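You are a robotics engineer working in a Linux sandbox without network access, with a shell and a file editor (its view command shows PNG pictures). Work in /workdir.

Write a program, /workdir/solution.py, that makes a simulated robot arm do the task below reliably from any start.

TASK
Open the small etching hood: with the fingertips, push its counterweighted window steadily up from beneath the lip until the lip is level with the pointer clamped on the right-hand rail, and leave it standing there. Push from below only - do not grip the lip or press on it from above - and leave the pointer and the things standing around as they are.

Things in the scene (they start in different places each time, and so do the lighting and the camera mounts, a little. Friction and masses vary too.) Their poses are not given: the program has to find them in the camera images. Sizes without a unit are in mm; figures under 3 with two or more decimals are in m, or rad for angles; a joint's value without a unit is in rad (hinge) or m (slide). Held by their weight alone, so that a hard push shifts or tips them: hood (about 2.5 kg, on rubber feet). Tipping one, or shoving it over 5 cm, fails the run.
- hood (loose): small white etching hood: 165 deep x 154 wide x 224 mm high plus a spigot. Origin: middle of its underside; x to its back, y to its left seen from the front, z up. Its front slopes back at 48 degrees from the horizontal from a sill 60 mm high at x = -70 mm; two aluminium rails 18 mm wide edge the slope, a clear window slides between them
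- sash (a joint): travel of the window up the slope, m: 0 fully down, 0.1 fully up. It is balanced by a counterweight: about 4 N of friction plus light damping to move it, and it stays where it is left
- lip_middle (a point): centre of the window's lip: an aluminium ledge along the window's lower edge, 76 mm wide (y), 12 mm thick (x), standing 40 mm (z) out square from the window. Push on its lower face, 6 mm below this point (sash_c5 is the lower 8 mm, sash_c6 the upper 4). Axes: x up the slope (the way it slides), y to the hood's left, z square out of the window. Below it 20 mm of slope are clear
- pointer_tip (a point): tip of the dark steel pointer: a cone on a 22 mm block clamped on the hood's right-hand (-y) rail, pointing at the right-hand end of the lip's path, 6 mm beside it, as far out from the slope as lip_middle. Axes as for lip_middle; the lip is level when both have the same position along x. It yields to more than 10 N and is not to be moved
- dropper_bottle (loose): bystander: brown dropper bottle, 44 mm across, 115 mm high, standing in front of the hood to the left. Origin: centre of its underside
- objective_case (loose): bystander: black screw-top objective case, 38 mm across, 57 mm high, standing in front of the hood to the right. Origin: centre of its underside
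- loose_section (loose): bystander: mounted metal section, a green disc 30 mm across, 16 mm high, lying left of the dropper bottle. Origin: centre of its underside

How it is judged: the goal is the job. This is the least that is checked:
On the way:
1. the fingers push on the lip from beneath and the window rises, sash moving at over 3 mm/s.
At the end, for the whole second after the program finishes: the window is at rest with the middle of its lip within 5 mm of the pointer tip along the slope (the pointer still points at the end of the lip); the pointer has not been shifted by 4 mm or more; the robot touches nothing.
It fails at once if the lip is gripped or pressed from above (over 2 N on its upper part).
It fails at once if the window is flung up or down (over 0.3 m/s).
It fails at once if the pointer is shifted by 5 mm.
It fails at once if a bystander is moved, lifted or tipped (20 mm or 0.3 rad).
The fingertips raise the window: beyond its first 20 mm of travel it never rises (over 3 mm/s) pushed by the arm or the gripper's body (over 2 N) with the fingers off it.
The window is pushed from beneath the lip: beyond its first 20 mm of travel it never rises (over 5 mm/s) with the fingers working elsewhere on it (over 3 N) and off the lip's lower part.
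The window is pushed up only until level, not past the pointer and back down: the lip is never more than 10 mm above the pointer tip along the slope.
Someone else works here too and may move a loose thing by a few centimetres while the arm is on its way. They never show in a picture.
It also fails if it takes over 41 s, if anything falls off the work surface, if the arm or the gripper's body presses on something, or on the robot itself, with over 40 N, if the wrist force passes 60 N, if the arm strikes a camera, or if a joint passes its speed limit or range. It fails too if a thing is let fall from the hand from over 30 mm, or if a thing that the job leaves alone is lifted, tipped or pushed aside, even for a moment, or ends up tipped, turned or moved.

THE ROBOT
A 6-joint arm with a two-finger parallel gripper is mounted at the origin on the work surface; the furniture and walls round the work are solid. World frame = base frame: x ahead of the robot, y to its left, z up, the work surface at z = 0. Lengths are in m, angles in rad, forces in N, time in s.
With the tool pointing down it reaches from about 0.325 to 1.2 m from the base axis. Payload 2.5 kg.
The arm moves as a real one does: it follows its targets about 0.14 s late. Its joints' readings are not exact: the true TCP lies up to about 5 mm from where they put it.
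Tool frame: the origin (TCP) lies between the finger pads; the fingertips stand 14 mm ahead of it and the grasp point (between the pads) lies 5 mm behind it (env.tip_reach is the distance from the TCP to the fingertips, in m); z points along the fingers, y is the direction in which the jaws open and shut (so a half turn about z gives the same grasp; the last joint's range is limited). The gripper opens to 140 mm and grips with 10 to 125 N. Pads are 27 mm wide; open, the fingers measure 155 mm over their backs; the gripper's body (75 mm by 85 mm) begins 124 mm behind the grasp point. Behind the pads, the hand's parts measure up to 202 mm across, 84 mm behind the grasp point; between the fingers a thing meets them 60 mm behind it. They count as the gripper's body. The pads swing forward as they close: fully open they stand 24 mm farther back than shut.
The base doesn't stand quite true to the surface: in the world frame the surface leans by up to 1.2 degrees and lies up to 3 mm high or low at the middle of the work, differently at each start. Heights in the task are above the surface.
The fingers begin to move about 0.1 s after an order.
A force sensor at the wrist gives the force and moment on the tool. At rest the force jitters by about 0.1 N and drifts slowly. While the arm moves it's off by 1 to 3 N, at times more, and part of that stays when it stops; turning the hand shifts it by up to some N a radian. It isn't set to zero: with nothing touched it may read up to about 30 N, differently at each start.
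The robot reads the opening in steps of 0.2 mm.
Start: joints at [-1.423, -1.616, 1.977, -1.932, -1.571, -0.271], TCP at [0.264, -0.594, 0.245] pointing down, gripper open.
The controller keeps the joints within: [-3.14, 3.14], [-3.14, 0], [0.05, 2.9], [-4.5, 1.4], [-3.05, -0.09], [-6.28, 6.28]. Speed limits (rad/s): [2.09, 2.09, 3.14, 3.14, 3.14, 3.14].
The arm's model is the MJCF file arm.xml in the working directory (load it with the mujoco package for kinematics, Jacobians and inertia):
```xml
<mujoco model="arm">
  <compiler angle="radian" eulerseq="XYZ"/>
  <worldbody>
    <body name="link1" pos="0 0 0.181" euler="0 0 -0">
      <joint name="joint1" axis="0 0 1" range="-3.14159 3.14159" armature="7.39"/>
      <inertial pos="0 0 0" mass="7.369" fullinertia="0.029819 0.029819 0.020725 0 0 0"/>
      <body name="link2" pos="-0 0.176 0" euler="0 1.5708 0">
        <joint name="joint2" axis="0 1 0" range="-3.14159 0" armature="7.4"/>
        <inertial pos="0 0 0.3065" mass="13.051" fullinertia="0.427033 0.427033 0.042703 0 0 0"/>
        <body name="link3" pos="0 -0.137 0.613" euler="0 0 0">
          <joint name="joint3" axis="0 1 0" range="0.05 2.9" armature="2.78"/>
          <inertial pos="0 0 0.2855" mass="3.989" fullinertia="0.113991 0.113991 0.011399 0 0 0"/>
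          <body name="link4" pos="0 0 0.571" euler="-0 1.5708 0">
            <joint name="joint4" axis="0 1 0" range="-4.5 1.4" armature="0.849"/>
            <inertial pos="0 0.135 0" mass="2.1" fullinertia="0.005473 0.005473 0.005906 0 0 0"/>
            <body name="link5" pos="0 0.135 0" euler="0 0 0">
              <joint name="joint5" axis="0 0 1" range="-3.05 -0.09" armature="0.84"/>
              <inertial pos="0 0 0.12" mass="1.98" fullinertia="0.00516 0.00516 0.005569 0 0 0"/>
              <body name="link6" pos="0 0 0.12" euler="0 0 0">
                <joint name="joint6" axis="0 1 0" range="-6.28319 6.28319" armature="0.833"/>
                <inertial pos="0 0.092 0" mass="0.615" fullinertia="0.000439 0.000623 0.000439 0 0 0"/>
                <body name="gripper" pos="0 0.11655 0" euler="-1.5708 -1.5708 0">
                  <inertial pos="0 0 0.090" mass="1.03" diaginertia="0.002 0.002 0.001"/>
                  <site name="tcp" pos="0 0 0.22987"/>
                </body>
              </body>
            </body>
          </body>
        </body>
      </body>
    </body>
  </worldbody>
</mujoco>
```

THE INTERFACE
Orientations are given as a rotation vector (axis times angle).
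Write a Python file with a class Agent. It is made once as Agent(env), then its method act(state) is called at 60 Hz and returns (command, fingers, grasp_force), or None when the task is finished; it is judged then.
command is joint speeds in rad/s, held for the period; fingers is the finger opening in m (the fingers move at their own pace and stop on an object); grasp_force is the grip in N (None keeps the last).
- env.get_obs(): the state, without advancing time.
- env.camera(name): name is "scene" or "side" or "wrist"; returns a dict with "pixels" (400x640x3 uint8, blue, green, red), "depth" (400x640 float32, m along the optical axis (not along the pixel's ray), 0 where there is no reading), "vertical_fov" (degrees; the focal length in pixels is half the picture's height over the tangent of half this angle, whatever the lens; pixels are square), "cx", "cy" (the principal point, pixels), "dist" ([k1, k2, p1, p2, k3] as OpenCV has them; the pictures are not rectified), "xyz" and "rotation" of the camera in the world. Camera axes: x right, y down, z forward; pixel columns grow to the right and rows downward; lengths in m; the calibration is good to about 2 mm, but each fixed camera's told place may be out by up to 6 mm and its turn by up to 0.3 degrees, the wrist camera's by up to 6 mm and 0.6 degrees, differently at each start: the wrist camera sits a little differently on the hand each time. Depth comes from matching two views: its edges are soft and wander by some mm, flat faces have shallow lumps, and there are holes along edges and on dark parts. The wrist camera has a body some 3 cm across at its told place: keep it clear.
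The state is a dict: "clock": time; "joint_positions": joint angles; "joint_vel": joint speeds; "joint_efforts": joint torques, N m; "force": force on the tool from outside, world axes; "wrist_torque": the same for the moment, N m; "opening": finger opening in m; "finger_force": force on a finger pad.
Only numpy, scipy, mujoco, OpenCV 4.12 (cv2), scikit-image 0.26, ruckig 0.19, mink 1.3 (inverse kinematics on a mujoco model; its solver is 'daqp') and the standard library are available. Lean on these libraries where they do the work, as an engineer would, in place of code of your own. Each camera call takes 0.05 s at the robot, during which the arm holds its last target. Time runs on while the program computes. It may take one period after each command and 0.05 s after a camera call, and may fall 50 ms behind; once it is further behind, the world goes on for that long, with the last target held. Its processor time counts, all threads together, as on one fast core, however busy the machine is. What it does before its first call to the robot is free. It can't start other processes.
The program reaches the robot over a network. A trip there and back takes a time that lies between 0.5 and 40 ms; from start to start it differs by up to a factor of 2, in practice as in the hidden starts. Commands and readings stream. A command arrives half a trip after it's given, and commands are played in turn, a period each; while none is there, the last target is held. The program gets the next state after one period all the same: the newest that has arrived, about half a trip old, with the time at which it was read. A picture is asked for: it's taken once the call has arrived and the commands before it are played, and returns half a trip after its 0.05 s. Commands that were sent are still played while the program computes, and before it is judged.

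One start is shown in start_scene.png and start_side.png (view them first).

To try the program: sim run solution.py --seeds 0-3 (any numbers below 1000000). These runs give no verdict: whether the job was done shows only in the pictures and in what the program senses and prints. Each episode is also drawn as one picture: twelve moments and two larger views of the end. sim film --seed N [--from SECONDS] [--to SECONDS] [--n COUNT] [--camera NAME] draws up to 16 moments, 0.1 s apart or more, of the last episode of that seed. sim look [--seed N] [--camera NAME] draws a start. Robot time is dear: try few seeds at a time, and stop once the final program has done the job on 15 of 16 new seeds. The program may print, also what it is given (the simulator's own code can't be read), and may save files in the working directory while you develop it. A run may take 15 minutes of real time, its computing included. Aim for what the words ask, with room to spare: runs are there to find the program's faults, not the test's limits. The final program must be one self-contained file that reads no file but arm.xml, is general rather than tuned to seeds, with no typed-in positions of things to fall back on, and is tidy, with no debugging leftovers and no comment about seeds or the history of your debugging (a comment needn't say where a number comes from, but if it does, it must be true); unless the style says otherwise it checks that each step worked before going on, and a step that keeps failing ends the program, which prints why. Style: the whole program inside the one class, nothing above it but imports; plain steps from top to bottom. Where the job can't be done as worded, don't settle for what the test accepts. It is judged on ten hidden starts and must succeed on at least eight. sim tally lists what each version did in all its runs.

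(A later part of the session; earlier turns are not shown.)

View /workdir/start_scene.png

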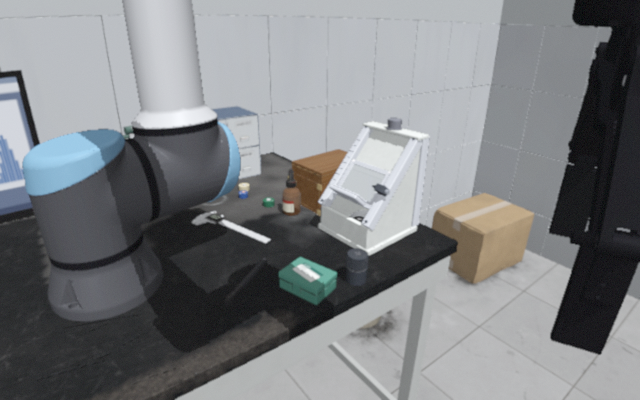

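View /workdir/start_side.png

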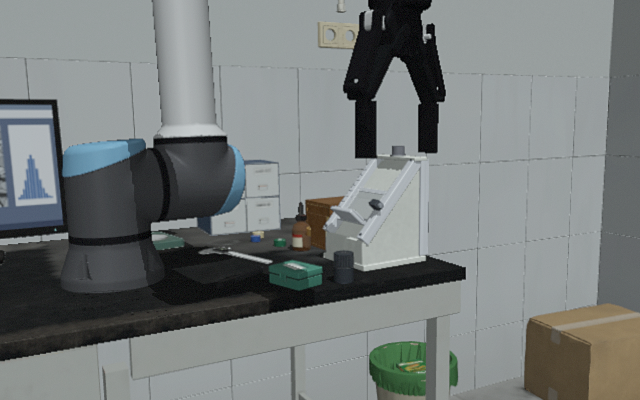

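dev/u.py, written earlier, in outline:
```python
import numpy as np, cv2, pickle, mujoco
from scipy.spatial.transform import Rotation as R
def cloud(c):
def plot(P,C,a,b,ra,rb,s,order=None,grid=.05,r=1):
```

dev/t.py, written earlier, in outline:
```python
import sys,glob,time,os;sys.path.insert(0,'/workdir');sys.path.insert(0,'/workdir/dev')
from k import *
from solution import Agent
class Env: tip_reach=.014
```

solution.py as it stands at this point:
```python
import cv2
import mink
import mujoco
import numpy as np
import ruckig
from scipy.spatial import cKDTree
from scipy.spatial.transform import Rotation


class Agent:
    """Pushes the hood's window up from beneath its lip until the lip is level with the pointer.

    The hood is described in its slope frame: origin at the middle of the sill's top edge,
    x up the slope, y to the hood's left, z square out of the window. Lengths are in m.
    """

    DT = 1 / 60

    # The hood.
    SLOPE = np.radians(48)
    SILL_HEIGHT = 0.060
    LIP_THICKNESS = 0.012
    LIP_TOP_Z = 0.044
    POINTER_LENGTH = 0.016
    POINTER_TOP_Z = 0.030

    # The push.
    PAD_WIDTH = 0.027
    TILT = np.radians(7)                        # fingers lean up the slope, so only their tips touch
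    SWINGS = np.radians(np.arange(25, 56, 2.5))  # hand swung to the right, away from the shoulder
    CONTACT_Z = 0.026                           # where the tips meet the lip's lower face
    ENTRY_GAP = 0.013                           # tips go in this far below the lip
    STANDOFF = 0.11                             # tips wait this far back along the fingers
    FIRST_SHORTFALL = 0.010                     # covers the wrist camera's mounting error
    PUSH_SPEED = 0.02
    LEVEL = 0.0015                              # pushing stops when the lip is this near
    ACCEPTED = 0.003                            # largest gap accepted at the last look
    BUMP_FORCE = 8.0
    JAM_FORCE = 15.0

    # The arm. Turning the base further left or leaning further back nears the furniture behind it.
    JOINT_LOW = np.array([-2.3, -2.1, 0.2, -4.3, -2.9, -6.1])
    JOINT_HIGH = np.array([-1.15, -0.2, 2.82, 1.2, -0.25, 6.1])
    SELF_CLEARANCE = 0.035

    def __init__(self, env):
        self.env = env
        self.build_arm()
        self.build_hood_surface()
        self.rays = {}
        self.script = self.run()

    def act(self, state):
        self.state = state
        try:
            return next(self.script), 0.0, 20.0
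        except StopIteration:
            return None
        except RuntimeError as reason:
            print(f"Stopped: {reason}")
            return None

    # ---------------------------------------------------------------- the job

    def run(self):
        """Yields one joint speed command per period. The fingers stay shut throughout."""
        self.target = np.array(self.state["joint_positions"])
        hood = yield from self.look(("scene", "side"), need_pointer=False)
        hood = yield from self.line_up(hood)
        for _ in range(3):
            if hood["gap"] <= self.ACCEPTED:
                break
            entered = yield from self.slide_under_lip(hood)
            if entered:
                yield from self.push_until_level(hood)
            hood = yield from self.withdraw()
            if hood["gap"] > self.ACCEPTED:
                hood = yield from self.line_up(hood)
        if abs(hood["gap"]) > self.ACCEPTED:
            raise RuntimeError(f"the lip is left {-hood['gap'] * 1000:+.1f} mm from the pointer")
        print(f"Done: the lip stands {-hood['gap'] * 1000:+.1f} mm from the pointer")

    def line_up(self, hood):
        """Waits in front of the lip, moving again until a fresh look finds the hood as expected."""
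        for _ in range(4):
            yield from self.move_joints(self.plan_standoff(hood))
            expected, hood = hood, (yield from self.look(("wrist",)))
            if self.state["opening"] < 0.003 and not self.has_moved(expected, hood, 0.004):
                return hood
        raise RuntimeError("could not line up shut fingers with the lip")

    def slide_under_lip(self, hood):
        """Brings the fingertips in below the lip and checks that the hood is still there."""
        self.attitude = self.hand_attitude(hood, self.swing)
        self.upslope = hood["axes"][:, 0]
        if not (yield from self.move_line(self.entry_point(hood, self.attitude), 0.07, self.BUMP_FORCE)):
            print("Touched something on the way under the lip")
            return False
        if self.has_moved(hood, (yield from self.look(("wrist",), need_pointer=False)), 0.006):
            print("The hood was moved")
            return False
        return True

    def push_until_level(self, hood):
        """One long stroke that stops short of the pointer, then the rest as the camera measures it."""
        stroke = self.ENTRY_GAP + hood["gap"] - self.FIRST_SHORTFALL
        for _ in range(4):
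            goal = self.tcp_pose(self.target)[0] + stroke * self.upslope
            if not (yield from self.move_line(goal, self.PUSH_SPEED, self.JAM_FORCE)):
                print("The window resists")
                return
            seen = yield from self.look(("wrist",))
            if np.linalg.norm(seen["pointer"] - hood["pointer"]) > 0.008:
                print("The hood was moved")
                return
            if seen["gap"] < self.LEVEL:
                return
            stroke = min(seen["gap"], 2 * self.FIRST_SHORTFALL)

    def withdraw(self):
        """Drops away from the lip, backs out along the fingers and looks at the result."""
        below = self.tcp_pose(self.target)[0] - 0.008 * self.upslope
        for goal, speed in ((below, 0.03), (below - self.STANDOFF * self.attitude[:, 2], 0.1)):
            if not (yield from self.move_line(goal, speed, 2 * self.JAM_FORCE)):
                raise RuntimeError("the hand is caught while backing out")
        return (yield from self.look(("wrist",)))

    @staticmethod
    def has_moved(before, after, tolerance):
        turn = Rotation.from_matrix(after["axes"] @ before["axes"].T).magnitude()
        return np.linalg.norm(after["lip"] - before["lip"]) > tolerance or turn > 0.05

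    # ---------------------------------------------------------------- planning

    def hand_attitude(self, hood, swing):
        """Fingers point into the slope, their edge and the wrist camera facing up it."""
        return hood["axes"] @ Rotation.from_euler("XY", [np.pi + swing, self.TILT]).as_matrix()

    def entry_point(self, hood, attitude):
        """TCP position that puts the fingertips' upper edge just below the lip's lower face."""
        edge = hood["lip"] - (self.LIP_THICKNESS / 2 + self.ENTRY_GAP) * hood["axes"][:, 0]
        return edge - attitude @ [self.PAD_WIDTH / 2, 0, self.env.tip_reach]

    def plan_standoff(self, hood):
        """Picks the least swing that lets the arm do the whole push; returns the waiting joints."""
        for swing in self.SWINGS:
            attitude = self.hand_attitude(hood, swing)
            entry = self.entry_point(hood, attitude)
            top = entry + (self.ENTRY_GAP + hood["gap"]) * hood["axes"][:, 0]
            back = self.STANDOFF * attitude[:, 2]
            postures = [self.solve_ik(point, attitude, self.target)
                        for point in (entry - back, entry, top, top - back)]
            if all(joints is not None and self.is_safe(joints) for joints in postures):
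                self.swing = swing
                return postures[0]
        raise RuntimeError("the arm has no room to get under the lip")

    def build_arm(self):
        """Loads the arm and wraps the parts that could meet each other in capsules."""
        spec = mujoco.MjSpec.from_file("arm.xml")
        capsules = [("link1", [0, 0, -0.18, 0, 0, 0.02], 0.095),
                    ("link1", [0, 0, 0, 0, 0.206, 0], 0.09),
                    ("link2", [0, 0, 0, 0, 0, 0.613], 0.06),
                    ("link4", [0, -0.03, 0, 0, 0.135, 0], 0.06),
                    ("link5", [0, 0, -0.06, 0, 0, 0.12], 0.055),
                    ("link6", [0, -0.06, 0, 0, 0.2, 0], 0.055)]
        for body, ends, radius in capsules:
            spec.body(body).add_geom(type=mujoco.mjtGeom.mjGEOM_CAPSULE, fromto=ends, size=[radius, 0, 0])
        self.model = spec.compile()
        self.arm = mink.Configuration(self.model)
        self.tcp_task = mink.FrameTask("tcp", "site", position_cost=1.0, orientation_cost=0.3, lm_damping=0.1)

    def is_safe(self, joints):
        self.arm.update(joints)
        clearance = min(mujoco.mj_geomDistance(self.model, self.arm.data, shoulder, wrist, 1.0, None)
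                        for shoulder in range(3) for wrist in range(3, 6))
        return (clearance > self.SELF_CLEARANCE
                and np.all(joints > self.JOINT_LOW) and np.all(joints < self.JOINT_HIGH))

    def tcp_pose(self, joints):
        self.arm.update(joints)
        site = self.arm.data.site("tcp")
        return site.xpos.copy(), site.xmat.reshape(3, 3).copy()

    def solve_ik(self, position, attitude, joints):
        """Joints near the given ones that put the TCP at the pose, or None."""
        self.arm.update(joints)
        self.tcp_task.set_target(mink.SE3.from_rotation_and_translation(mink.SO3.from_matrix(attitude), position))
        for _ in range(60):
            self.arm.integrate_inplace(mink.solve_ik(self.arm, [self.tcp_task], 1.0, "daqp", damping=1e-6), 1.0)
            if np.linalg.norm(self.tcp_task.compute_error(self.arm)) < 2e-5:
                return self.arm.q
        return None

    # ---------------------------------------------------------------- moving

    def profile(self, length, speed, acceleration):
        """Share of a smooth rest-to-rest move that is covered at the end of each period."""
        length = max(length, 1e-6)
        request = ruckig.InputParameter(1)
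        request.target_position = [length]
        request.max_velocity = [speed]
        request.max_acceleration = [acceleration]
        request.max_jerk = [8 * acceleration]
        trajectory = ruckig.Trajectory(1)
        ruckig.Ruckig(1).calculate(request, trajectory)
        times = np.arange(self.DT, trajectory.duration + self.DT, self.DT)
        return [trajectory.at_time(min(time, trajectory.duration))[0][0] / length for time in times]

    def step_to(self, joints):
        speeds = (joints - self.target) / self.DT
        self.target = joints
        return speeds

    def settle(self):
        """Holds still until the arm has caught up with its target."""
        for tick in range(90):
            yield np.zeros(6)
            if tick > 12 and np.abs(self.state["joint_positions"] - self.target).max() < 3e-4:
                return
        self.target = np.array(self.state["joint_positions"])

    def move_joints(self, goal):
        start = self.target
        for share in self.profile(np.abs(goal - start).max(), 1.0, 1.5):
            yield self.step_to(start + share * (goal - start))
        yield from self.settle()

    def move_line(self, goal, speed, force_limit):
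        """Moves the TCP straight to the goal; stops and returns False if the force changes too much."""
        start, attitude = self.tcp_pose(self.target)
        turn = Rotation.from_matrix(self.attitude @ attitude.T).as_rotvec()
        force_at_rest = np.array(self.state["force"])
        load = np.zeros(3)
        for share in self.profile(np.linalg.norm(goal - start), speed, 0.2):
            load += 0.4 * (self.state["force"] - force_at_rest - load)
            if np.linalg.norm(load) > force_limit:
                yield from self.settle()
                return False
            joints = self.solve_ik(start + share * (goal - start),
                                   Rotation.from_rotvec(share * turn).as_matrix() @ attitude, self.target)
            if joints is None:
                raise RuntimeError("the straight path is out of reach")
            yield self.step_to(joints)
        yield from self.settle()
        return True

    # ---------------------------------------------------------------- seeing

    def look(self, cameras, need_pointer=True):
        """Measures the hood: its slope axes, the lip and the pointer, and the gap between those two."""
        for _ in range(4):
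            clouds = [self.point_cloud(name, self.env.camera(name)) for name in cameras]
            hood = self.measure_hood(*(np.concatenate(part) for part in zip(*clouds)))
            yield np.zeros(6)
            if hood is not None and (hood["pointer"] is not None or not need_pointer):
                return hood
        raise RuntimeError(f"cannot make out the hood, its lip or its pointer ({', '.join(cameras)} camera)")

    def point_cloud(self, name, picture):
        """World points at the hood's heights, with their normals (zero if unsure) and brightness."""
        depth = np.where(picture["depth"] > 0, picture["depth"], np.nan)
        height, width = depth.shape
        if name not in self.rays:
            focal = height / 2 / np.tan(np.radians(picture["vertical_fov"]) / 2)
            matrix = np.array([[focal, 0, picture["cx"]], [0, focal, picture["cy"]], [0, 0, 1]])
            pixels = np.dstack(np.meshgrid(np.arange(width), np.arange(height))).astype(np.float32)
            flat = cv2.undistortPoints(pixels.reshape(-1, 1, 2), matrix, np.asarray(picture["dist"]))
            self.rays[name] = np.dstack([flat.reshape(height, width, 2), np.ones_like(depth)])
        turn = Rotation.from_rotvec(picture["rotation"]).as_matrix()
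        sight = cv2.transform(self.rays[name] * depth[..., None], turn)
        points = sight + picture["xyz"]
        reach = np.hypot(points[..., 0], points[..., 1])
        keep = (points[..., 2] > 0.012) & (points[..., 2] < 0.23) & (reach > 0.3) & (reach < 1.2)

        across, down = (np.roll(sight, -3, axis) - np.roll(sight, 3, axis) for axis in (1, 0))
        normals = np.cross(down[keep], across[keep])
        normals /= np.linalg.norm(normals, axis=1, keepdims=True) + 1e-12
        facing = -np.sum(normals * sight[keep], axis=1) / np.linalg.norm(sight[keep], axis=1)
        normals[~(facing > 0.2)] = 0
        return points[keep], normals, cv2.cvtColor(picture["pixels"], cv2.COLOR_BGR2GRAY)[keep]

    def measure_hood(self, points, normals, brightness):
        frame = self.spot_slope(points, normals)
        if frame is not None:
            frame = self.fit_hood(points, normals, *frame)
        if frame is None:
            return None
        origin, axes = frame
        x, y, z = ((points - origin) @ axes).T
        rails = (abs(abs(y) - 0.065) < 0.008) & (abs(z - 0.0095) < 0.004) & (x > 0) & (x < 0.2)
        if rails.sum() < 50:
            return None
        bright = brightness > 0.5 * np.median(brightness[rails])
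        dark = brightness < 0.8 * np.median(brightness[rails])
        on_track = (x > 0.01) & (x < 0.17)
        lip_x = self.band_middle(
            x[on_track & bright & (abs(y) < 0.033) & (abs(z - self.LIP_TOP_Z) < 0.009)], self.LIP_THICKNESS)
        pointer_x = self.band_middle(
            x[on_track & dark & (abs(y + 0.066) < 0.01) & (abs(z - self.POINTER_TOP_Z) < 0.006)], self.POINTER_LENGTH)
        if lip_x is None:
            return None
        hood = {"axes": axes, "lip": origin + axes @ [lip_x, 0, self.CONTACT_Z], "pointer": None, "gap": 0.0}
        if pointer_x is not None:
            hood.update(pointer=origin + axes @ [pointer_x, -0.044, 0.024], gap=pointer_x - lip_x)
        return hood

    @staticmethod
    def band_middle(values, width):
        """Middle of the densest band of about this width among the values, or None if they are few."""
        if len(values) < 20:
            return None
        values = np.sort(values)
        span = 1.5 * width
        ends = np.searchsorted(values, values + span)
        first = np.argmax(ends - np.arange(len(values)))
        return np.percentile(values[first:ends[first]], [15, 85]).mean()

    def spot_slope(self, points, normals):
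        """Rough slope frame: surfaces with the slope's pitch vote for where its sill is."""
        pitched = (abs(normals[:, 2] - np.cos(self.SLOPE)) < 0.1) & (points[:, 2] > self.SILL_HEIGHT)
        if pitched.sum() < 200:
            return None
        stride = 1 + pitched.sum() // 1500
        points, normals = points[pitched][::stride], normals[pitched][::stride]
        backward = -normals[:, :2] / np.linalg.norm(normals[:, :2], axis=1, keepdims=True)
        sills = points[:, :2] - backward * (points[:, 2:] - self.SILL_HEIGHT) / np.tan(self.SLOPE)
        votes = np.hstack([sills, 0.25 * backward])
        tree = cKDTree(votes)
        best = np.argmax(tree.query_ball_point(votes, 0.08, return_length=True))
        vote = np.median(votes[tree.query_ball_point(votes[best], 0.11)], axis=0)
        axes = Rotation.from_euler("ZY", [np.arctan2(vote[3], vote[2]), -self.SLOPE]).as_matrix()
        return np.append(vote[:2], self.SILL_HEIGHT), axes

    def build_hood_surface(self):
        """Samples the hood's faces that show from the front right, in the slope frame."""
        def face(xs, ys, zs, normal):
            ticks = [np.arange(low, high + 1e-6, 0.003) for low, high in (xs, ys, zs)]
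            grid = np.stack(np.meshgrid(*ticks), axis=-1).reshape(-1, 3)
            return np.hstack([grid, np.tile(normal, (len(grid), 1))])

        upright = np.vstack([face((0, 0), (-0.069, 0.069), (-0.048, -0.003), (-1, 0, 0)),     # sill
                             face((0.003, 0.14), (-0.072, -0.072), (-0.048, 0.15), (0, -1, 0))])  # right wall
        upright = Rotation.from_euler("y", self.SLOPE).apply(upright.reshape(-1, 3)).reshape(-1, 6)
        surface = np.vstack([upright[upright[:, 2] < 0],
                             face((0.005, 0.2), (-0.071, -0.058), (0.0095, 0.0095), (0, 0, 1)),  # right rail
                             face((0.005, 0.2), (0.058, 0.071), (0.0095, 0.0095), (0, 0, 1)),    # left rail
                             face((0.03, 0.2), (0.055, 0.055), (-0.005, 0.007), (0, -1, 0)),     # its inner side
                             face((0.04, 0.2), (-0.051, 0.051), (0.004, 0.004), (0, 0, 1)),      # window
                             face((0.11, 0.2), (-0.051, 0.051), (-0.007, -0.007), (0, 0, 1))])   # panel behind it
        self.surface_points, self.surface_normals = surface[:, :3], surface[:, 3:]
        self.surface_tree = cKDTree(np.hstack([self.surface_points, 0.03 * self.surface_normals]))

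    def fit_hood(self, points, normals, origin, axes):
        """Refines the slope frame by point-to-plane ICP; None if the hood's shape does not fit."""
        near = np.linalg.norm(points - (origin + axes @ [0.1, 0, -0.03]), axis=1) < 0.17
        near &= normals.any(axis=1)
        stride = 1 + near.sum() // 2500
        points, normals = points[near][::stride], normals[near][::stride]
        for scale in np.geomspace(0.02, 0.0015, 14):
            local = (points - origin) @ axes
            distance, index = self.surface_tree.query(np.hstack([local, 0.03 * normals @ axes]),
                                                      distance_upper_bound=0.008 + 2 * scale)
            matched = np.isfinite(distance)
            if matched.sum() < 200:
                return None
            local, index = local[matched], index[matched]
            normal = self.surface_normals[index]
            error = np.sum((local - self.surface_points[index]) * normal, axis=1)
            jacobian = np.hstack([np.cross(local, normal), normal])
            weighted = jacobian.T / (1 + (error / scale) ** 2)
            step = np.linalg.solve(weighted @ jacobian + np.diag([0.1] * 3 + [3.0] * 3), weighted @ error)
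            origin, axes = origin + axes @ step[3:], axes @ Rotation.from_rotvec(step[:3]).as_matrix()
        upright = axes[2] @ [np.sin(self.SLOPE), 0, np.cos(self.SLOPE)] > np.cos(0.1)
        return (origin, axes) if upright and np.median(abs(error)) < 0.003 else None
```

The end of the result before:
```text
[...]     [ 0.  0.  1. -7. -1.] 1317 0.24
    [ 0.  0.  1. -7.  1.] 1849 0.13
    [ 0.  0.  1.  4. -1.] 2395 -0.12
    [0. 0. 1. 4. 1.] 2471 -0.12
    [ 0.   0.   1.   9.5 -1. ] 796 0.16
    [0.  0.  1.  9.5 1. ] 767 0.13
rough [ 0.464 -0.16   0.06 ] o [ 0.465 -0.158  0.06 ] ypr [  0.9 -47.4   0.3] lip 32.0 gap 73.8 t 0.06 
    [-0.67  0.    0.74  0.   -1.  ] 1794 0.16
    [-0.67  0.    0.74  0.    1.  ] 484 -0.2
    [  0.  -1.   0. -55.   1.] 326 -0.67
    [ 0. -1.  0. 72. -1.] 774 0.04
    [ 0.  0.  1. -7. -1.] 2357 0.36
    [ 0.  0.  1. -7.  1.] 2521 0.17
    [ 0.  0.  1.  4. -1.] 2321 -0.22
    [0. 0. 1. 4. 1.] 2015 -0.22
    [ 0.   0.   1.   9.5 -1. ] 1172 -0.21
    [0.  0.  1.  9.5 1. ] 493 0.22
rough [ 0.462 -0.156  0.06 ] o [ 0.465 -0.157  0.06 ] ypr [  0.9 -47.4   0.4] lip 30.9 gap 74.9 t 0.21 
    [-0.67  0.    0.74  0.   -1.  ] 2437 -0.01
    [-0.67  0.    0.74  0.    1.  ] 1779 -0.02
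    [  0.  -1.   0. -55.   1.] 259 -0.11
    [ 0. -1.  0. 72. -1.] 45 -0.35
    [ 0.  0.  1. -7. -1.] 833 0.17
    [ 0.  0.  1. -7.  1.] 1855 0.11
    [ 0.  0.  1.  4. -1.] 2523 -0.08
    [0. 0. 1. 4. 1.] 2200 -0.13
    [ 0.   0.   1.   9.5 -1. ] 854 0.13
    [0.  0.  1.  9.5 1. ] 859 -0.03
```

```bash
cd /workdir; cat > dev/wrap.txt <<'E'

Base = Agent
import pickle
class Agent(Base):
    def __init__(s, env):
        Base.__init__(s, env); s.pics=[]; s.log=[]; s.tag=None
    def point_cloud(s, name, pic):
        if s.tag is None: s.tag='%d'%abs(pic['xyz'][1]*1e6); print('tag',s.tag)
        s.last=pic
        return Base.point_cloud(s,name,pic)
    def look(s,c,need_pointer=True):
        h=yield from Base.look(s,c,need_pointer)
        p,T=s.tcp_pose(s.target); e=p+T@[.0135,0,.014]
        print('%.1f'%s.state['clock'],c[0],'lip',(h['lip']*1e3).round(1),'ptr',None if h['pointer'] is None else (h['pointer']*1e3).round(1),'gap %.1f'%(h['gap']*1e3),'yaw %.1f'%np.degrees(np.arctan2(h['axes'][1,0],h['axes'][0,0])),'edge-lip',((e-h['lip'])@h['axes']*1e3).round(1),'sw %.0f'%np.degrees(getattr(s,'swing',0)))
        s.pics.append((s.last,h,s.state)); return h
    def move_line(s,g,v,f):
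        n=len(s.log); r=yield from Base.move_line(s,g,v,f)
        F=np.array([l[1] for l in s.log[n:]]);F=F-F[0]
        print('   line v',v,r,'maxF %.1f'%np.linalg.norm(F,axis=1).max(),'along min %.1f end %.1f'%((F@s.upslope).min(),F[-1]@s.upslope)); return r
    def act(s,st):
        s.log.append((st['clock'],np.array(st['force']),np.array(st['joint_positions'])))
        r=Base.act(s,st)
        if r is None: pickle.dump((s.pics,s.log),open(f'/workdir/dev/r_{s.tag}.pkl','wb'))
        return r
E
cat solution.py dev/wrap.txt > dev/dbg.py; sim run dev/dbg.py --seeds 1-3
```

```text
seed 1: ran (18.84 s, 0.05 s of it while the program computed)
  peaks (forces smoothed over 0.04 s; joint_speed as a share of its limit): {'wrist_N': 5.06, 'joint_speed': 0.32}
  printed:
    tag 662181
    0.1 scene lip [ 471.9 -162.8   98.4] ptr [ 526.7 -205.7  151.7] gap 75.8 yaw 1.2 edge-lip [ -47.  -433.7  254.4] sw 0
    3.3 wrist lip [ 467.8 -158.9  100.9] ptr [ 520.6 -201.4  154.2] gap 74.1 yaw 1.7 edge-lip [-31.1 -51.7  93.7] sw 25
    4.1 wrist lip [ 468.  -158.4  100.8] ptr [ 520.7 -201.3  154. ] gap 74.2 yaw 1.2 edge-lip [-32.2 -46.8  99.1] sw 25
       line v 0.07 True maxF 1.2 along min -0.7 end -0.3
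    6.5 wrist lip [ 467.8 -156.7  101.6] ptr [ 519.7 -199.7  154.3] gap 73.3 yaw 1.1 edge-lip [-19.5  -1.7  -0.6] sw 25
       line v 0.02 True maxF 4.7 along min -4.5 end -3.5
    12.2 wrist lip [ 508.5 -155.4  146. ] ptr [ 520.8 -199.2  155.1] gap 14.5 yaw 1.1 edge-lip [-2.9 -1.7 -0.8] sw 25
       line v 0.02 True maxF 1.2 along min -0.6 end 0.1
    13.4 wrist lip [ 518.2 -154.7  156.7] ptr [ 521.  -198.7  155.3] gap 0.2 yaw 1.2 edge-lip [-2.9 -2.2 -0.8] sw 25
       line v 0.03 True maxF 5.2 along min 0.0 end 4.1
       line v 0.1 True maxF 1.1 along min -0.8 end -0.0
    17.5 wrist lip [ 519.  -156.9  156.4] ptr [ 520.8 -200.9  154.1] gap -0.5 yaw -0.0 edge-lip [-24.1 -46.4  98.9] sw 25
    Done: the lip stands +0.5 mm from the pointer
seed 2: ran (17.64 s, 0.05 s of it while the program computed)
  peaks (forces smoothed over 0.04 s; joint_speed as a share of its limit): {'wrist_N': 5.25, 'joint_speed': 0.32}
  printed:
    tag 687087
    0.1 scene lip [ 435.8 -125.    97.7] ptr [ 463.6 -175.4  134. ] gap 51.9 yaw -11.5 edge-lip [  56.8 -497.2  162.7] sw 0
    3.4 wrist lip [ 435.1 -129.    95. ] ptr [ 461.4 -179.3  129.7] gap 49.9 yaw -11.7 edge-lip [-31.4 -63.6  87. ] sw 38
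    4.1 wrist lip [ 435.3 -129.3   95.2] ptr [ 461.7 -179.5  130. ] gap 49.9 yaw -11.6 edge-lip [-32.7 -66.2  86.7] sw 38
       line v 0.07 True maxF 1.4 along min -1.3 end -0.0
    6.4 wrist lip [ 435.4 -127.5   95.8] ptr [ 461.3 -177.6  130.3] gap 49.2 yaw -11.5 edge-lip [-19.3  -1.7  -0.5] sw 38
       line v 0.02 True maxF 5.1 along min -5.1 end -4.3
    10.9 wrist lip [ 458.2 -131.6  122. ] ptr [ 462.4 -177.3  131.7] gap 16.0 yaw -11.6 edge-lip [-1.7 -1.9 -0.7] sw 38
       line v 0.02 True maxF 1.9 along min -0.7 end 0.1
    12.2 wrist lip [ 468.6 -133.9  133.9] ptr [ 463.  -177.5  132.2] gap 1.1 yaw -12.1 edge-lip [-1.5 -1.8 -0.6] sw 38
       line v 0.03 True maxF 5.7 along min -0.1 end 3.9
       line v 0.1 True maxF 1.2 along min -0.7 end -0.0
    16.3 wrist lip [ 468.6 -135.5  133.6] ptr [ 462.7 -179.1  131.3] gap 0.5 yaw -11.9 edge-lip [-22.7 -66.5  86.6] sw 38
    Done: the lip stands -0.5 mm from the pointer
seed 3: ran (16.44 s, 0.11 s of it while the program computed)
  peaks (forces smoothed over 0.04 s; joint_speed as a share of its limit): {'wrist_N': 4.46, 'joint_speed': 0.32}
  printed:
    tag 672048
    0.1 scene lip [ 448.2 -172.4   96.3] ptr [ 467.5 -217.9  116.4] gap 30.1 yaw -4.3 edge-lip [   1.4 -441.   209.1] sw 0
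    3.4 wrist lip [ 455.2 -172.3   98. ] ptr [ 470.9 -217.7  117.1] gap 27.1 yaw -4.7 edge-lip [-34.6 -49.  103.1] sw 25
    4.2 wrist lip [ 455.1 -172.6   98.1] ptr [ 470.9 -217.9  117.1] gap 27.0 yaw -4.4 edge-lip [-32.7 -45.6  98.9] sw 25
       line v 0.07 True maxF 1.3 along min -0.8 end 0.3
    6.5 wrist lip [ 454.2 -170.4   99.3] ptr [ 470.1 -216.1  118.4] gap 27.7 yaw -5.6 edge-lip [-19.2  -2.4  -1.5] sw 25
       line v 0.02 True maxF 5.0 along min -4.8 end -4.3
    9.8 wrist lip [ 464.5 -171.   111.5] ptr [ 470.  -215.7  118.4] gap 11.7 yaw -5.7 edge-lip [-5.4 -2.3 -1.6] sw 25
       line v 0.02 True maxF 0.9 along min -0.7 end 0.2
    11.0 wrist lip [ 472.  -171.9  120.4] ptr [ 470.1 -215.9  118.5] gap -0.0 yaw -5.3 edge-lip [-5.4 -2.  -1.7] sw 25
       line v 0.03 True maxF 4.5 along min -0.1 end 3.9
       line v 0.1 True maxF 1.3 along min -0.6 end -0.0
    15.1 wrist lip [ 472.9 -173.6  119.1] ptr [ 471.  -217.6  117. ] gap -0.0 yaw -5.7 edge-lip [-25.8 -46.5  99. ] sw 25
    Done: the lip stands +0.0 mm from the pointer
seed 1 drawn, picture: /workdir/pics/film_18_1.png
seed 2 drawn, picture: /workdir/pics/film_18_2.png
seed 3 drawn, picture: /workdir/pics/film_18_3.png
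3 run
```

View /workdir/pics/film_18_2.png

```bash
cd /workdir/dev; cat > v.py <<'E'
from u import *
import sys
def draw(c,h,sc=3):
    f=200/np.tan(np.radians(c['vertical_fov'])/2);K=np.array([[f,0,c['cx']],[0,f,c['cy']],[0,0,1]]);Rm=R.from_rotvec(c['rotation']).as_matrix()
    pr=lambda P:(cv2.projectPoints((np.atleast_2d(P)-c['xyz'])@Rm,np.zeros(3),np.zeros(3),K,c['dist'])[0][:,0]+.5)*sc-.5
    im=cv2.resize(c['pixels'],None,fx=sc,fy=sc,interpolation=cv2.INTER_CUBIC);A=h['axes']
    for x in(-.006,.006):
      for y in (-.038,-.02,.02,.038): cv2.circle(im,pr(h['lip']+A@[x,y,.016])[0].round().astype(int),2,(0,0,255),-1)
    if h['pointer'] is not None: cv2.circle(im,pr(h['pointer'])[0].round().astype(int),2,(0,255,0),-1)
    u,v=pr(h['lip']+A@[0,-.02,0])[0].astype(int);im=cv2.copyMakeBorder(im,400,400,400,400,0)
    return im[v+400-170:v+400+110,u+400-300:u+400+300]
if __name__=='__main__':
  rows=[]
  for t in sys.argv[1:]:
    P,_=pickle.load(open(f'r_{t}.pkl','rb'));rows.append(np.hstack([draw(*p[:2]) for p in P[-3:]]))
  cv2.imwrite('o.png',np.vstack(rows))
E
python v.py 662181 687087 672048
```

View /workdir/dev/o.png

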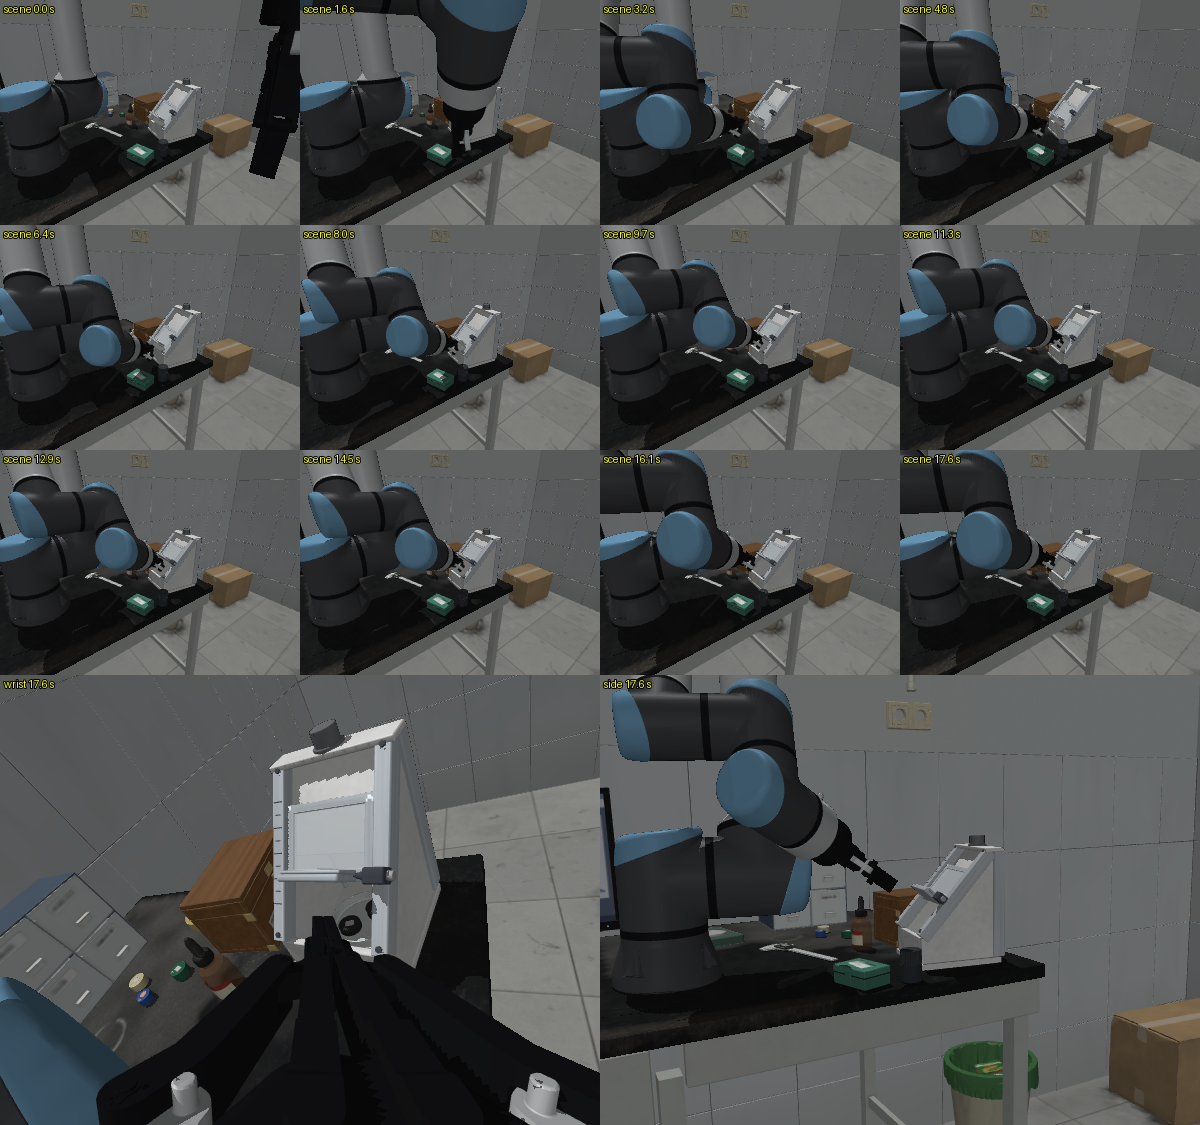

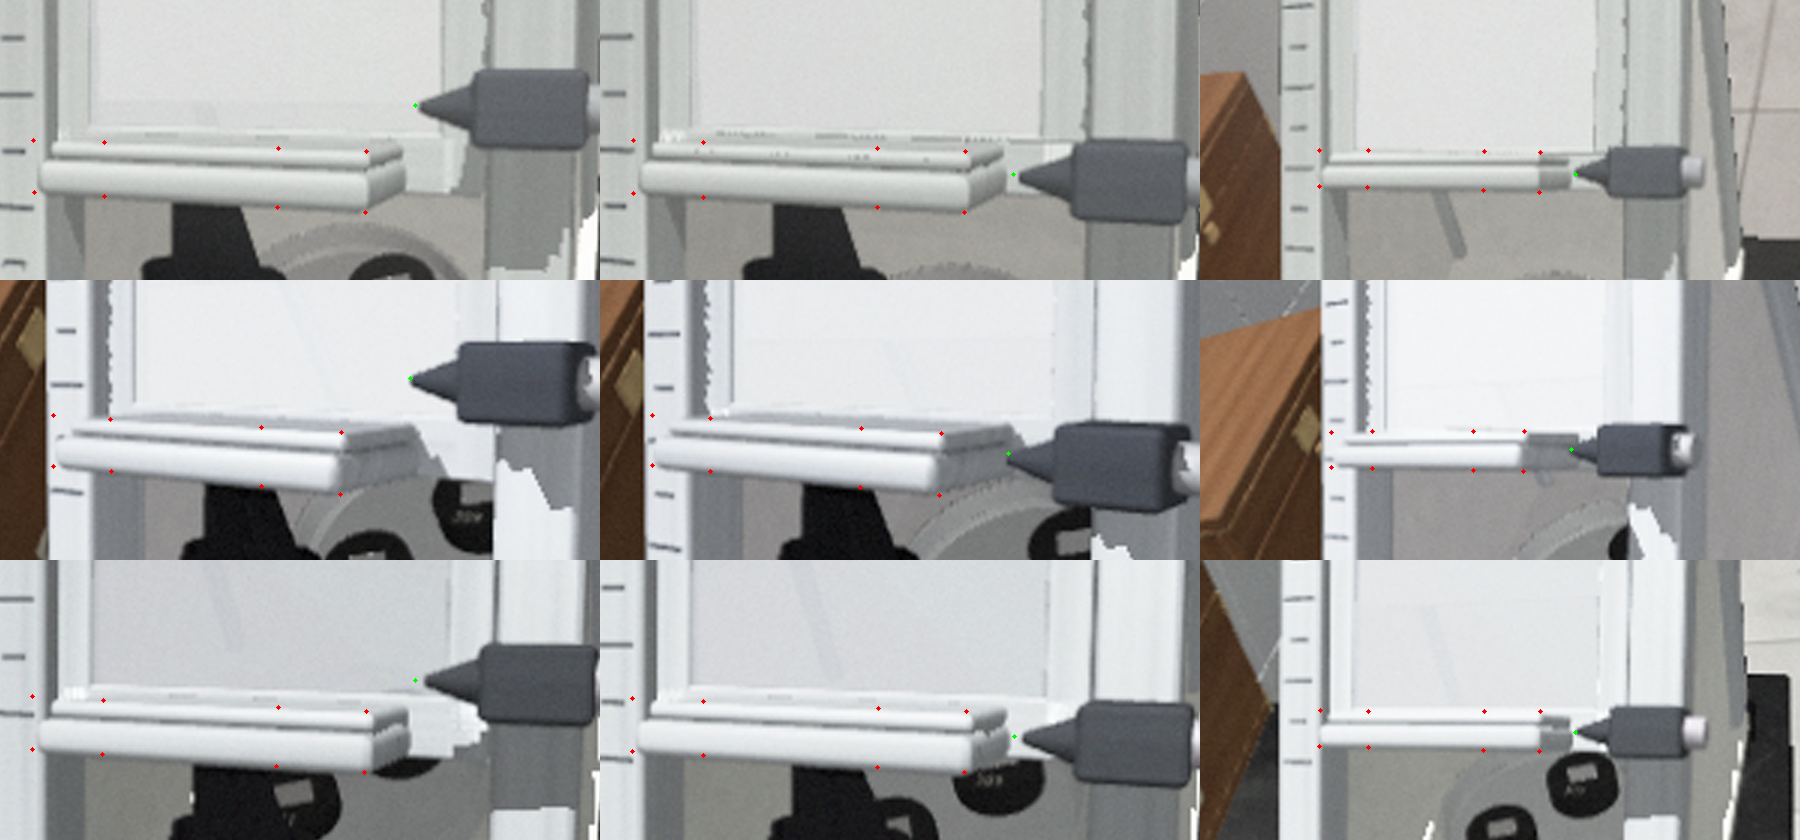

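```bash
cd /workdir; python - <<'E'
s=open('solution.py').read()
def rep(a,b):
    global s
    assert s.count(a)==1,a
    s=s.replace(a,b)
rep('''            entered = yield from self.slide_under_lip(hood)
            if entered:
                yield from self.push_until_level(hood)
            hood = yield from self.withdraw()
''','''            try:
                yield from self.slide_under_lip(hood)
                yield from self.push_until_level(hood)
            except RuntimeError as reason:
                print(f"Backing off: {reason}")
            yield from self.withdraw(hood)
            hood = yield from self.look(("wrist",))
''')
a=s.index('    def slide_under_lip');b=s.index('    @staticmethod\n    def has_moved')
s=s[:a]+'''    def slide_under_lip(self, hood):
        """Brings the fingertips in below the lip in stages, checking that the hood is still there."""
        entry = self.entry_point(hood, self.attitude)
        for remaining in (0.07, 0.035, 0.0):
            yield from self.move_line(entry - remaining * self.attitude[:, 2], 0.05, self.BUMP_FORCE)
            seen = yield from self.look(("wrist",), need_pointer=False)
            if self.has_moved(hood, seen, 0.007):
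                raise RuntimeError("the hood was moved")

    def push_until_level(self, hood):
        """One long stroke that stops short of the pointer, then the rest as the camera measures it."""
        stroke = self.ENTRY_GAP + hood["gap"] - self.FIRST_SHORTFALL
        for _ in range(4):
            goal = self.tcp_pose(self.target)[0] + stroke * hood["axes"][:, 0]
            yield from self.move_line(goal, self.PUSH_SPEED, self.JAM_FORCE)
            seen = yield from self.look(("wrist",))
            if np.linalg.norm(seen["pointer"] - hood["pointer"]) > 0.01:
                raise RuntimeError("the hood was moved")
            if seen["gap"] < self.LEVEL:
                return
            stroke = min(seen["gap"], 2 * self.FIRST_SHORTFALL)
        raise RuntimeError("the window does not follow the fingers")

    def withdraw(self, hood):
        """Drops away from the lip, then backs out along the fingers to the waiting distance."""
        upslope, _, outward = hood["axes"].T
        backward = -self.attitude[:, 2]
        below = self.tcp_pose(self.target)[0] - 0.008 * upslope
        already_out = (below - self.entry_point(hood, self.attitude)) @ outward / (backward @ outward)
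        yield from self.move_line(below, 0.03, 2 * self.JAM_FORCE)
        yield from self.move_line(below + (self.STANDOFF - already_out) * backward, 0.1, 2 * self.JAM_FORCE)

'''+s[b:]
rep('''            yield from self.move_joints(self.plan_standoff(hood))
''','''            self.attitude, joints = self.plan_standoff(hood)
            yield from self.move_joints(joints)
''')
rep('''Picks the least swing that lets the arm do the whole push; returns the waiting joints.''','''The least swung attitude in which the arm can do the whole push, and the joints to wait at.''')
rep('''                self.swing = swing
                return postures[0]''','''                return attitude, postures[0]''')
rep('''stops and returns False if the force changes too much.''','''gives up if the wrist force changes too much.''')
rep('''        start, attitude = self.tcp_pose(self.target)
        turn = Rotation.from_matrix(self.attitude @ attitude.T).as_rotvec()
''','''        start, attitude = self.tcp_pose(self.target)
''')
rep('''                yield from self.settle()
                return False
            joints = self.solve_ik(start + share * (goal - start),
                                   Rotation.from_rotvec(share * turn).as_matrix() @ attitude, self.target)
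''','''                yield from self.settle()
                raise RuntimeError(f"the hand met over {force_limit:.0f} N")
            joints = self.solve_ik(start + share * (goal - start), attitude, self.target)
''')
rep('''        yield from self.settle()
        return True
''','''        yield from self.settle()
''')
rep('''        """Holds still until the arm has caught up with its target."""
''','''        """Holds still until the arm has caught up with its target."""
''')
rep('''                return
        self.target = np.array(self.state["joint_positions"])
''','''                return
        raise RuntimeError("the arm does not reach its target")
''')
rep("< 3e-4","< 1e-3");rep("tick > 12","tick > 18")
open('solution.py','w').write(s)
w=open('dev/wrap.txt').read()
w=w.replace("s.pics.append((s.last,h,s.state))","s.upslope=h['axes'][:,0]; s.pics.append((s.last,h,s.state))").replace("np.degrees(getattr(s,'swing',0))","np.degrees(np.arcsin(T[:,2]@h['axes'][:,1]))")
open('dev/wrap.txt','w').write(w)
E
cat > dev/t2.py <<'E'
from t import *
hand=np.array([[x*a,y*b,z] for z,a,b in[(.014,.0135,.008),(-.05,.0135,.008),(-.068,.019,.03),(-.15,.014,.064),(-.135,.0375,.03),(-.135,.02,.0425),(-.23,.04,.04)] for x in(-1,1) for y in(-1,1)])
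for ox,oy in[(.39,-.14),(.40,-.08),(.43,-.07),(.43,-.1),(.40,-.2),(.45,-.21),(.51,-.15),(.5,-.07)]:
  for yaw in(-22,-14,4,12):
    S=slope(np.radians(yaw));o=np.array([ox,oy,.06]);h=dict(axes=S,lip=o+S@[.026,0,.026],gap=.1)
    try: T,q=A.plan_standoff(h)
    except RuntimeError as e: print(ox,oy,yaw,e);continue
    e=A.entry_point(h,T);H=hand@T.T+e
    dmin=9;cam=9;cl=9;zmin=9
    for x in np.linspace(q0,q,40):
        cl=min(cl,clear(x)[0]);p,Rm=fk(x);W=hand@Rm.T+p;L=(W-o)@S;zmin=min(zmin,W[:,2].min())
        dmin=min(dmin,np.maximum(L[:,2]-.044,abs(L[:,1])-.085).min());cam=min(cam,np.linalg.norm(d.xpos[3:]-[0,-.645,.41],axis=1).min())
    print(ox,oy,yaw,'swing %.0f'%np.degrees(np.arcsin(T[:,2]@S[:,1])),'low tip %.3f rest %.3f'%(H[:4,2].min(),H[4:,2].min()),'path: hood %.3f cam %.2f self %.3f z %.3f'%(dmin,cam,cl,zmin))
E
cd dev; python t2.py
```

```text
0.39 -0.14 -22 swing 54 low tip 0.057 rest 0.064 path: hood 0.036 cam 0.14 self 0.045 z 0.066
0.39 -0.14 -14 swing 45 low tip 0.057 rest 0.074 path: hood 0.051 cam 0.15 self 0.038 z 0.085
0.39 -0.14 4 swing 25 low tip 0.058 rest 0.090 path: hood 0.075 cam 0.18 self 0.033 z 0.112
0.39 -0.14 12 swing 25 low tip 0.058 rest 0.090 path: hood 0.075 cam 0.18 self 0.087 z 0.109
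0.4 -0.08 -22 the arm has no room to get under the lip
0.4 -0.08 -14 the arm has no room to get under the lip
0.4 -0.08 4 swing 37 low tip 0.058 rest 0.080 path: hood 0.061 cam 0.19 self 0.052 z 0.096
0.4 -0.08 12 swing 27 low tip 0.058 rest 0.088 path: hood 0.072 cam 0.20 self 0.041 z 0.109
0.43 -0.07 -22 the arm has no room to get under the lip
0.43 -0.07 -14 swing 52 low tip 0.057 rest 0.067 path: hood 0.040 cam 0.19 self 0.028 z 0.073
0.43 -0.07 4 swing 32 low tip 0.058 rest 0.084 path: hood 0.067 cam 0.21 self 0.029 z 0.106
0.43 -0.07 12 swing 25 low tip 0.058 rest 0.090 path: hood 0.075 cam 0.23 self 0.035 z 0.113
0.43 -0.1 -22 the arm has no room to get under the lip
0.43 -0.1 -14 swing 47 low tip 0.057 rest 0.071 path: hood 0.048 cam 0.18 self 0.029 z 0.083
0.43 -0.1 4 swing 27 low tip 0.058 rest 0.088 path: hood 0.072 cam 0.21 self 0.028 z 0.112
0.43 -0.1 12 swing 25 low tip 0.058 rest 0.090 path: hood 0.075 cam 0.22 self 0.068 z 0.112
0.4 -0.2 -22 swing 42 low tip 0.057 rest 0.076 path: hood 0.055 cam 0.14 self 0.043 z 0.092
0.4 -0.2 -14 swing 32 low tip 0.058 rest 0.084 path: hood 0.067 cam 0.16 self 0.035 z 0.106
0.4 -0.2 4 swing 25 low tip 0.058 rest 0.090 path: hood 0.075 cam 0.16 self 0.109 z 0.110
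0.4 -0.2 12 swing 25 low tip 0.058 rest 0.090 path: hood 0.075 cam 0.16 self 0.159 z 0.108
0.45 -0.21 -22 swing 35 low tip 0.058 rest 0.082 path: hood 0.064 cam 0.18 self 0.035 z 0.107
0.45 -0.21 -14 swing 27 low tip 0.058 rest 0.088 path: hood 0.072 cam 0.19 self 0.044 z 0.113
0.45 -0.21 4 swing 25 low tip 0.058 rest 0.090 path: hood 0.075 cam 0.19 self 0.148 z 0.110
0.45 -0.21 12 swing 25 low tip 0.058 rest 0.090 path: hood 0.075 cam 0.19 self 0.197 z 0.109
0.51 -0.15 -22 swing 40 low tip 0.058 rest 0.078 path: hood 0.058 cam 0.22 self 0.045 z 0.103
0.51 -0.15 -14 swing 32 low tip 0.058 rest 0.084 path: hood 0.067 cam 0.23 self 0.057 z 0.110
0.51 -0.15 4 swing 25 low tip 0.058 rest 0.090 path: hood 0.075 cam 0.24 self 0.131 z 0.113
0.51 -0.15 12 swing 25 low tip 0.058 rest 0.090 path: hood 0.075 cam 0.24 self 0.180 z 0.111
0.5 -0.07 -22 swing 54 low tip 0.057 rest 0.064 path: hood 0.036 cam 0.22 self 0.043 z 0.073
0.5 -0.07 -14 swing 45 low tip 0.057 rest 0.074 path: hood 0.051 cam 0.23 self 0.040 z 0.093
0.5 -0.07 4 swing 25 low tip 0.058 rest 0.090 path: hood 0.075 cam 0.26 self 0.044 z 0.115
0.5 -0.07 12 the arm has no room to get under the lip
```

```bash
cd /workdir/dev; cat > t3.py <<'E'
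from t import *
hand=np.array([[x*a,y*b,z] for z,a,b in[(.014,.0135,.008),(-.05,.0135,.008),(-.068,.019,.03),(-.15,.014,.064),(-.135,.0375,.03),(-.135,.02,.0425),(-.23,.04,.04)] for x in(-1,1) for y in(-1,1)])
def ev(Q,o,S):
    dmin=cam=cl=zmin=9
    for x in Q:
        cl=min(cl,clear(x)[0]);p,Rm=fk(x);W=hand@Rm.T+p;L=(W-o)@S;zmin=min(zmin,W[:,2].min())
        X=lambda b,p:d.xpos[b]+d.xmat[b].reshape(3,3)@np.array(p)
        B=np.vstack([seg(X(4,[0,-.03,0]),X(5,[0,0,0])),seg(X(5,[0,0,-.06]),X(6,[0,0,0])),seg(X(6,[0,-.06,0]),X(7,[0,0,.1])),seg(d.xpos[3],d.xpos[4])])
        dmin=min(dmin,np.maximum(L[:,2]-.044,abs(L[:,1])-.085).min());cam=min(cam,np.linalg.norm(B-[0,-.645,.41],axis=1).min()-.06)
    return 'hood %.3f cam %.3f self %.3f z %.3f q1max %.2f q2min %.2f'%(dmin,cam,cl,zmin,Q[:,0].max(),Q[:,1].min())
for ox,oy in[(.425,-.14),(.425,-.18),(.43,-.1),(.475,-.1),(.475,-.18)]:
  for yaw in(-14,4):
    S=slope(np.radians(yaw));o=np.array([ox,oy,.06]);h=dict(axes=S,lip=o+S@[.026,0,.026],gap=.1)
    T,q=A.plan_standoff(h);p0,T0=fk(q0);p1,_=fk(q);rv=R.from_matrix(T@T0.T).as_rotvec();Q=[q0]
    for u in np.linspace(0,1,40)[1:]: Q.append(A.solve_ik(p0+u*(p1-p0),R.from_rotvec(u*rv).as_matrix()@T0,Q[-1]))
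    Q=np.array(Q);print(ox,oy,yaw,'J',ev(np.linspace(q0,q,40),o,S),'| C',ev(Q,o,S),abs(Q[-1]-q).max().round(3),(abs(np.diff(Q,axis=0)).max()*39).round(1),np.linalg.norm(rv).round(2),np.linalg.norm(p1-p0).round(2))
for ox,oy,yaw in[(.4,-.08,-14),(.43,-.1,-22),(.5,-.07,12)]:
    S=slope(np.radians(yaw));o=np.array([ox,oy,.06]);h=dict(axes=S,lip=o+S@[.026,0,.026],gap=.1)
    for sw in(20,25,45,50,55):
        T=A.hand_attitude(h,np.radians(sw));e=A.entry_point(h,T);top=e+.113*S[:,0];b=.11*T[:,2]
        Q=np.array([ik(p,T,np.array([-1.8,-1.9,2.6,-1.3,-.9,-2.3]))[0] for p in(e-b,e,top,top-b)]);print(ox,oy,yaw,sw,np.array([clear(q)[0] for q in Q]),Q[:,0].max().round(2),Q[:,1].min().round(2),Q[:,2].max().round(2))
E
python t3.py
```

```text
0.425 -0.14 -14 J hood 0.055 cam 0.078 self 0.040 z 0.092 q1max -1.42 q2min -1.77 | C hood 0.055 cam 0.161 self 0.040 z 0.101 q1max -1.42 q2min -1.93 0.0 2.4 1.63 0.42
0.425 -0.14 4 J hood 0.075 cam 0.115 self 0.054 z 0.113 q1max -1.42 q2min -1.90 | C hood 0.075 cam 0.182 self 0.054 z 0.115 q1max -1.42 q2min -1.98 0.0 2.5 1.68 0.41
0.425 -0.18 -14 J hood 0.064 cam 0.089 self 0.040 z 0.104 q1max -1.42 q2min -1.87 | C hood 0.064 cam 0.181 self 0.040 z 0.108 q1max -1.42 q2min -1.98 0.0 2.5 1.55 0.39
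0.425 -0.18 4 J hood 0.075 cam 0.094 self 0.100 z 0.111 q1max -1.42 q2min -1.80 | C hood 0.075 cam 0.152 self 0.100 z 0.115 q1max -1.42 q2min -1.92 0.0 2.4 1.68 0.37
0.43 -0.1 -14 J hood 0.048 cam 0.084 self 0.029 z 0.083 q1max -1.42 q2min -1.73 | C hood 0.048 cam 0.158 self 0.029 z 0.097 q1max -1.42 q2min -1.92 0.0 2.4 1.68 0.45
0.43 -0.1 4 J hood 0.072 cam 0.129 self 0.028 z 0.112 q1max -1.42 q2min -1.94 | C hood 0.072 cam 0.187 self 0.028 z 0.113 q1max -1.42 q2min -2.01 0.0 2.5 1.71 0.45
0.475 -0.1 -14 J hood 0.055 cam 0.121 self 0.032 z 0.096 q1max -1.42 q2min -1.85 | C hood 0.055 cam 0.187 self 0.032 z 0.101 q1max -1.42 q2min -1.98 0.0 2.4 1.63 0.47
0.475 -0.1 4 J hood 0.075 cam 0.160 self 0.049 z 0.115 q1max -1.42 q2min -1.98 | C hood 0.075 cam 0.187 self 0.049 z 0.115 q1max -1.42 q2min -2.04 0.0 2.4 1.68 0.46
0.475 -0.18 -14 J hood 0.070 cam 0.136 self 0.043 z 0.111 q1max -1.42 q2min -2.00 | C hood 0.070 cam 0.187 self 0.043 z 0.111 q1max -1.42 q2min -2.06 0.0 2.4 1.5 0.41
0.475 -0.18 4 J hood 0.075 cam 0.122 self 0.133 z 0.112 q1max -1.42 q2min -1.78 | C hood 0.075 cam 0.160 self 0.133 z 0.115 q1max -1.42 q2min -1.90 0.0 2.3 1.68 0.38
0.4 -0.08 -14 20 [-0.058 -0.08  -0.002 -0.036] -1.75 -3.11 2.82
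0.4 -0.08 -14 25 [-0.098 -0.098  0.012 -0.011] -1.7 -3.15 2.82
0.4 -0.08 -14 45 [-0.032 -0.017  0.077  0.057] -1.55 -1.95 2.78
0.4 -0.08 -14 50 [0.003 0.006 0.093 0.082] -1.52 -1.83 2.73
0.4 -0.08 -14 55 [0.036 0.027 0.109 0.108] -1.48 -1.72 2.68
0.43 -0.1 -22 20 [-0.099 -0.077 -0.002 -0.003] -1.56 -3.17 2.86
0.43 -0.1 -22 25 [-0.09  -0.082  0.017  0.003] -1.58 -3.13 2.83
0.43 -0.1 -22 45 [-0.052 -0.012  0.097  0.054] -1.54 -2.02 2.82
0.43 -0.1 -22 50 [-0.016  0.014  0.112  0.079] -1.51 -1.88 2.78
0.43 -0.1 -22 55 [0.018 0.037 0.127 0.103] -1.49 -1.75 2.73
0.5 -0.07 12 20 [0.067 0.071 0.117 0.157] -1.13 -2.06 2.73
0.5 -0.07 12 25 [0.099 0.103 0.148 0.18 ] -1.12 -1.94 2.68
0.5 -0.07 12 45 [0.214 0.2   0.263 0.275] -1.07 -1.54 2.44
0.5 -0.07 12 50 [0.241 0.217 0.282 0.298] -1.05 -1.46 2.38
0.5 -0.07 12 55 [0.266 0.234 0.296 0.32 ] -1.03 -1.39 2.32
```

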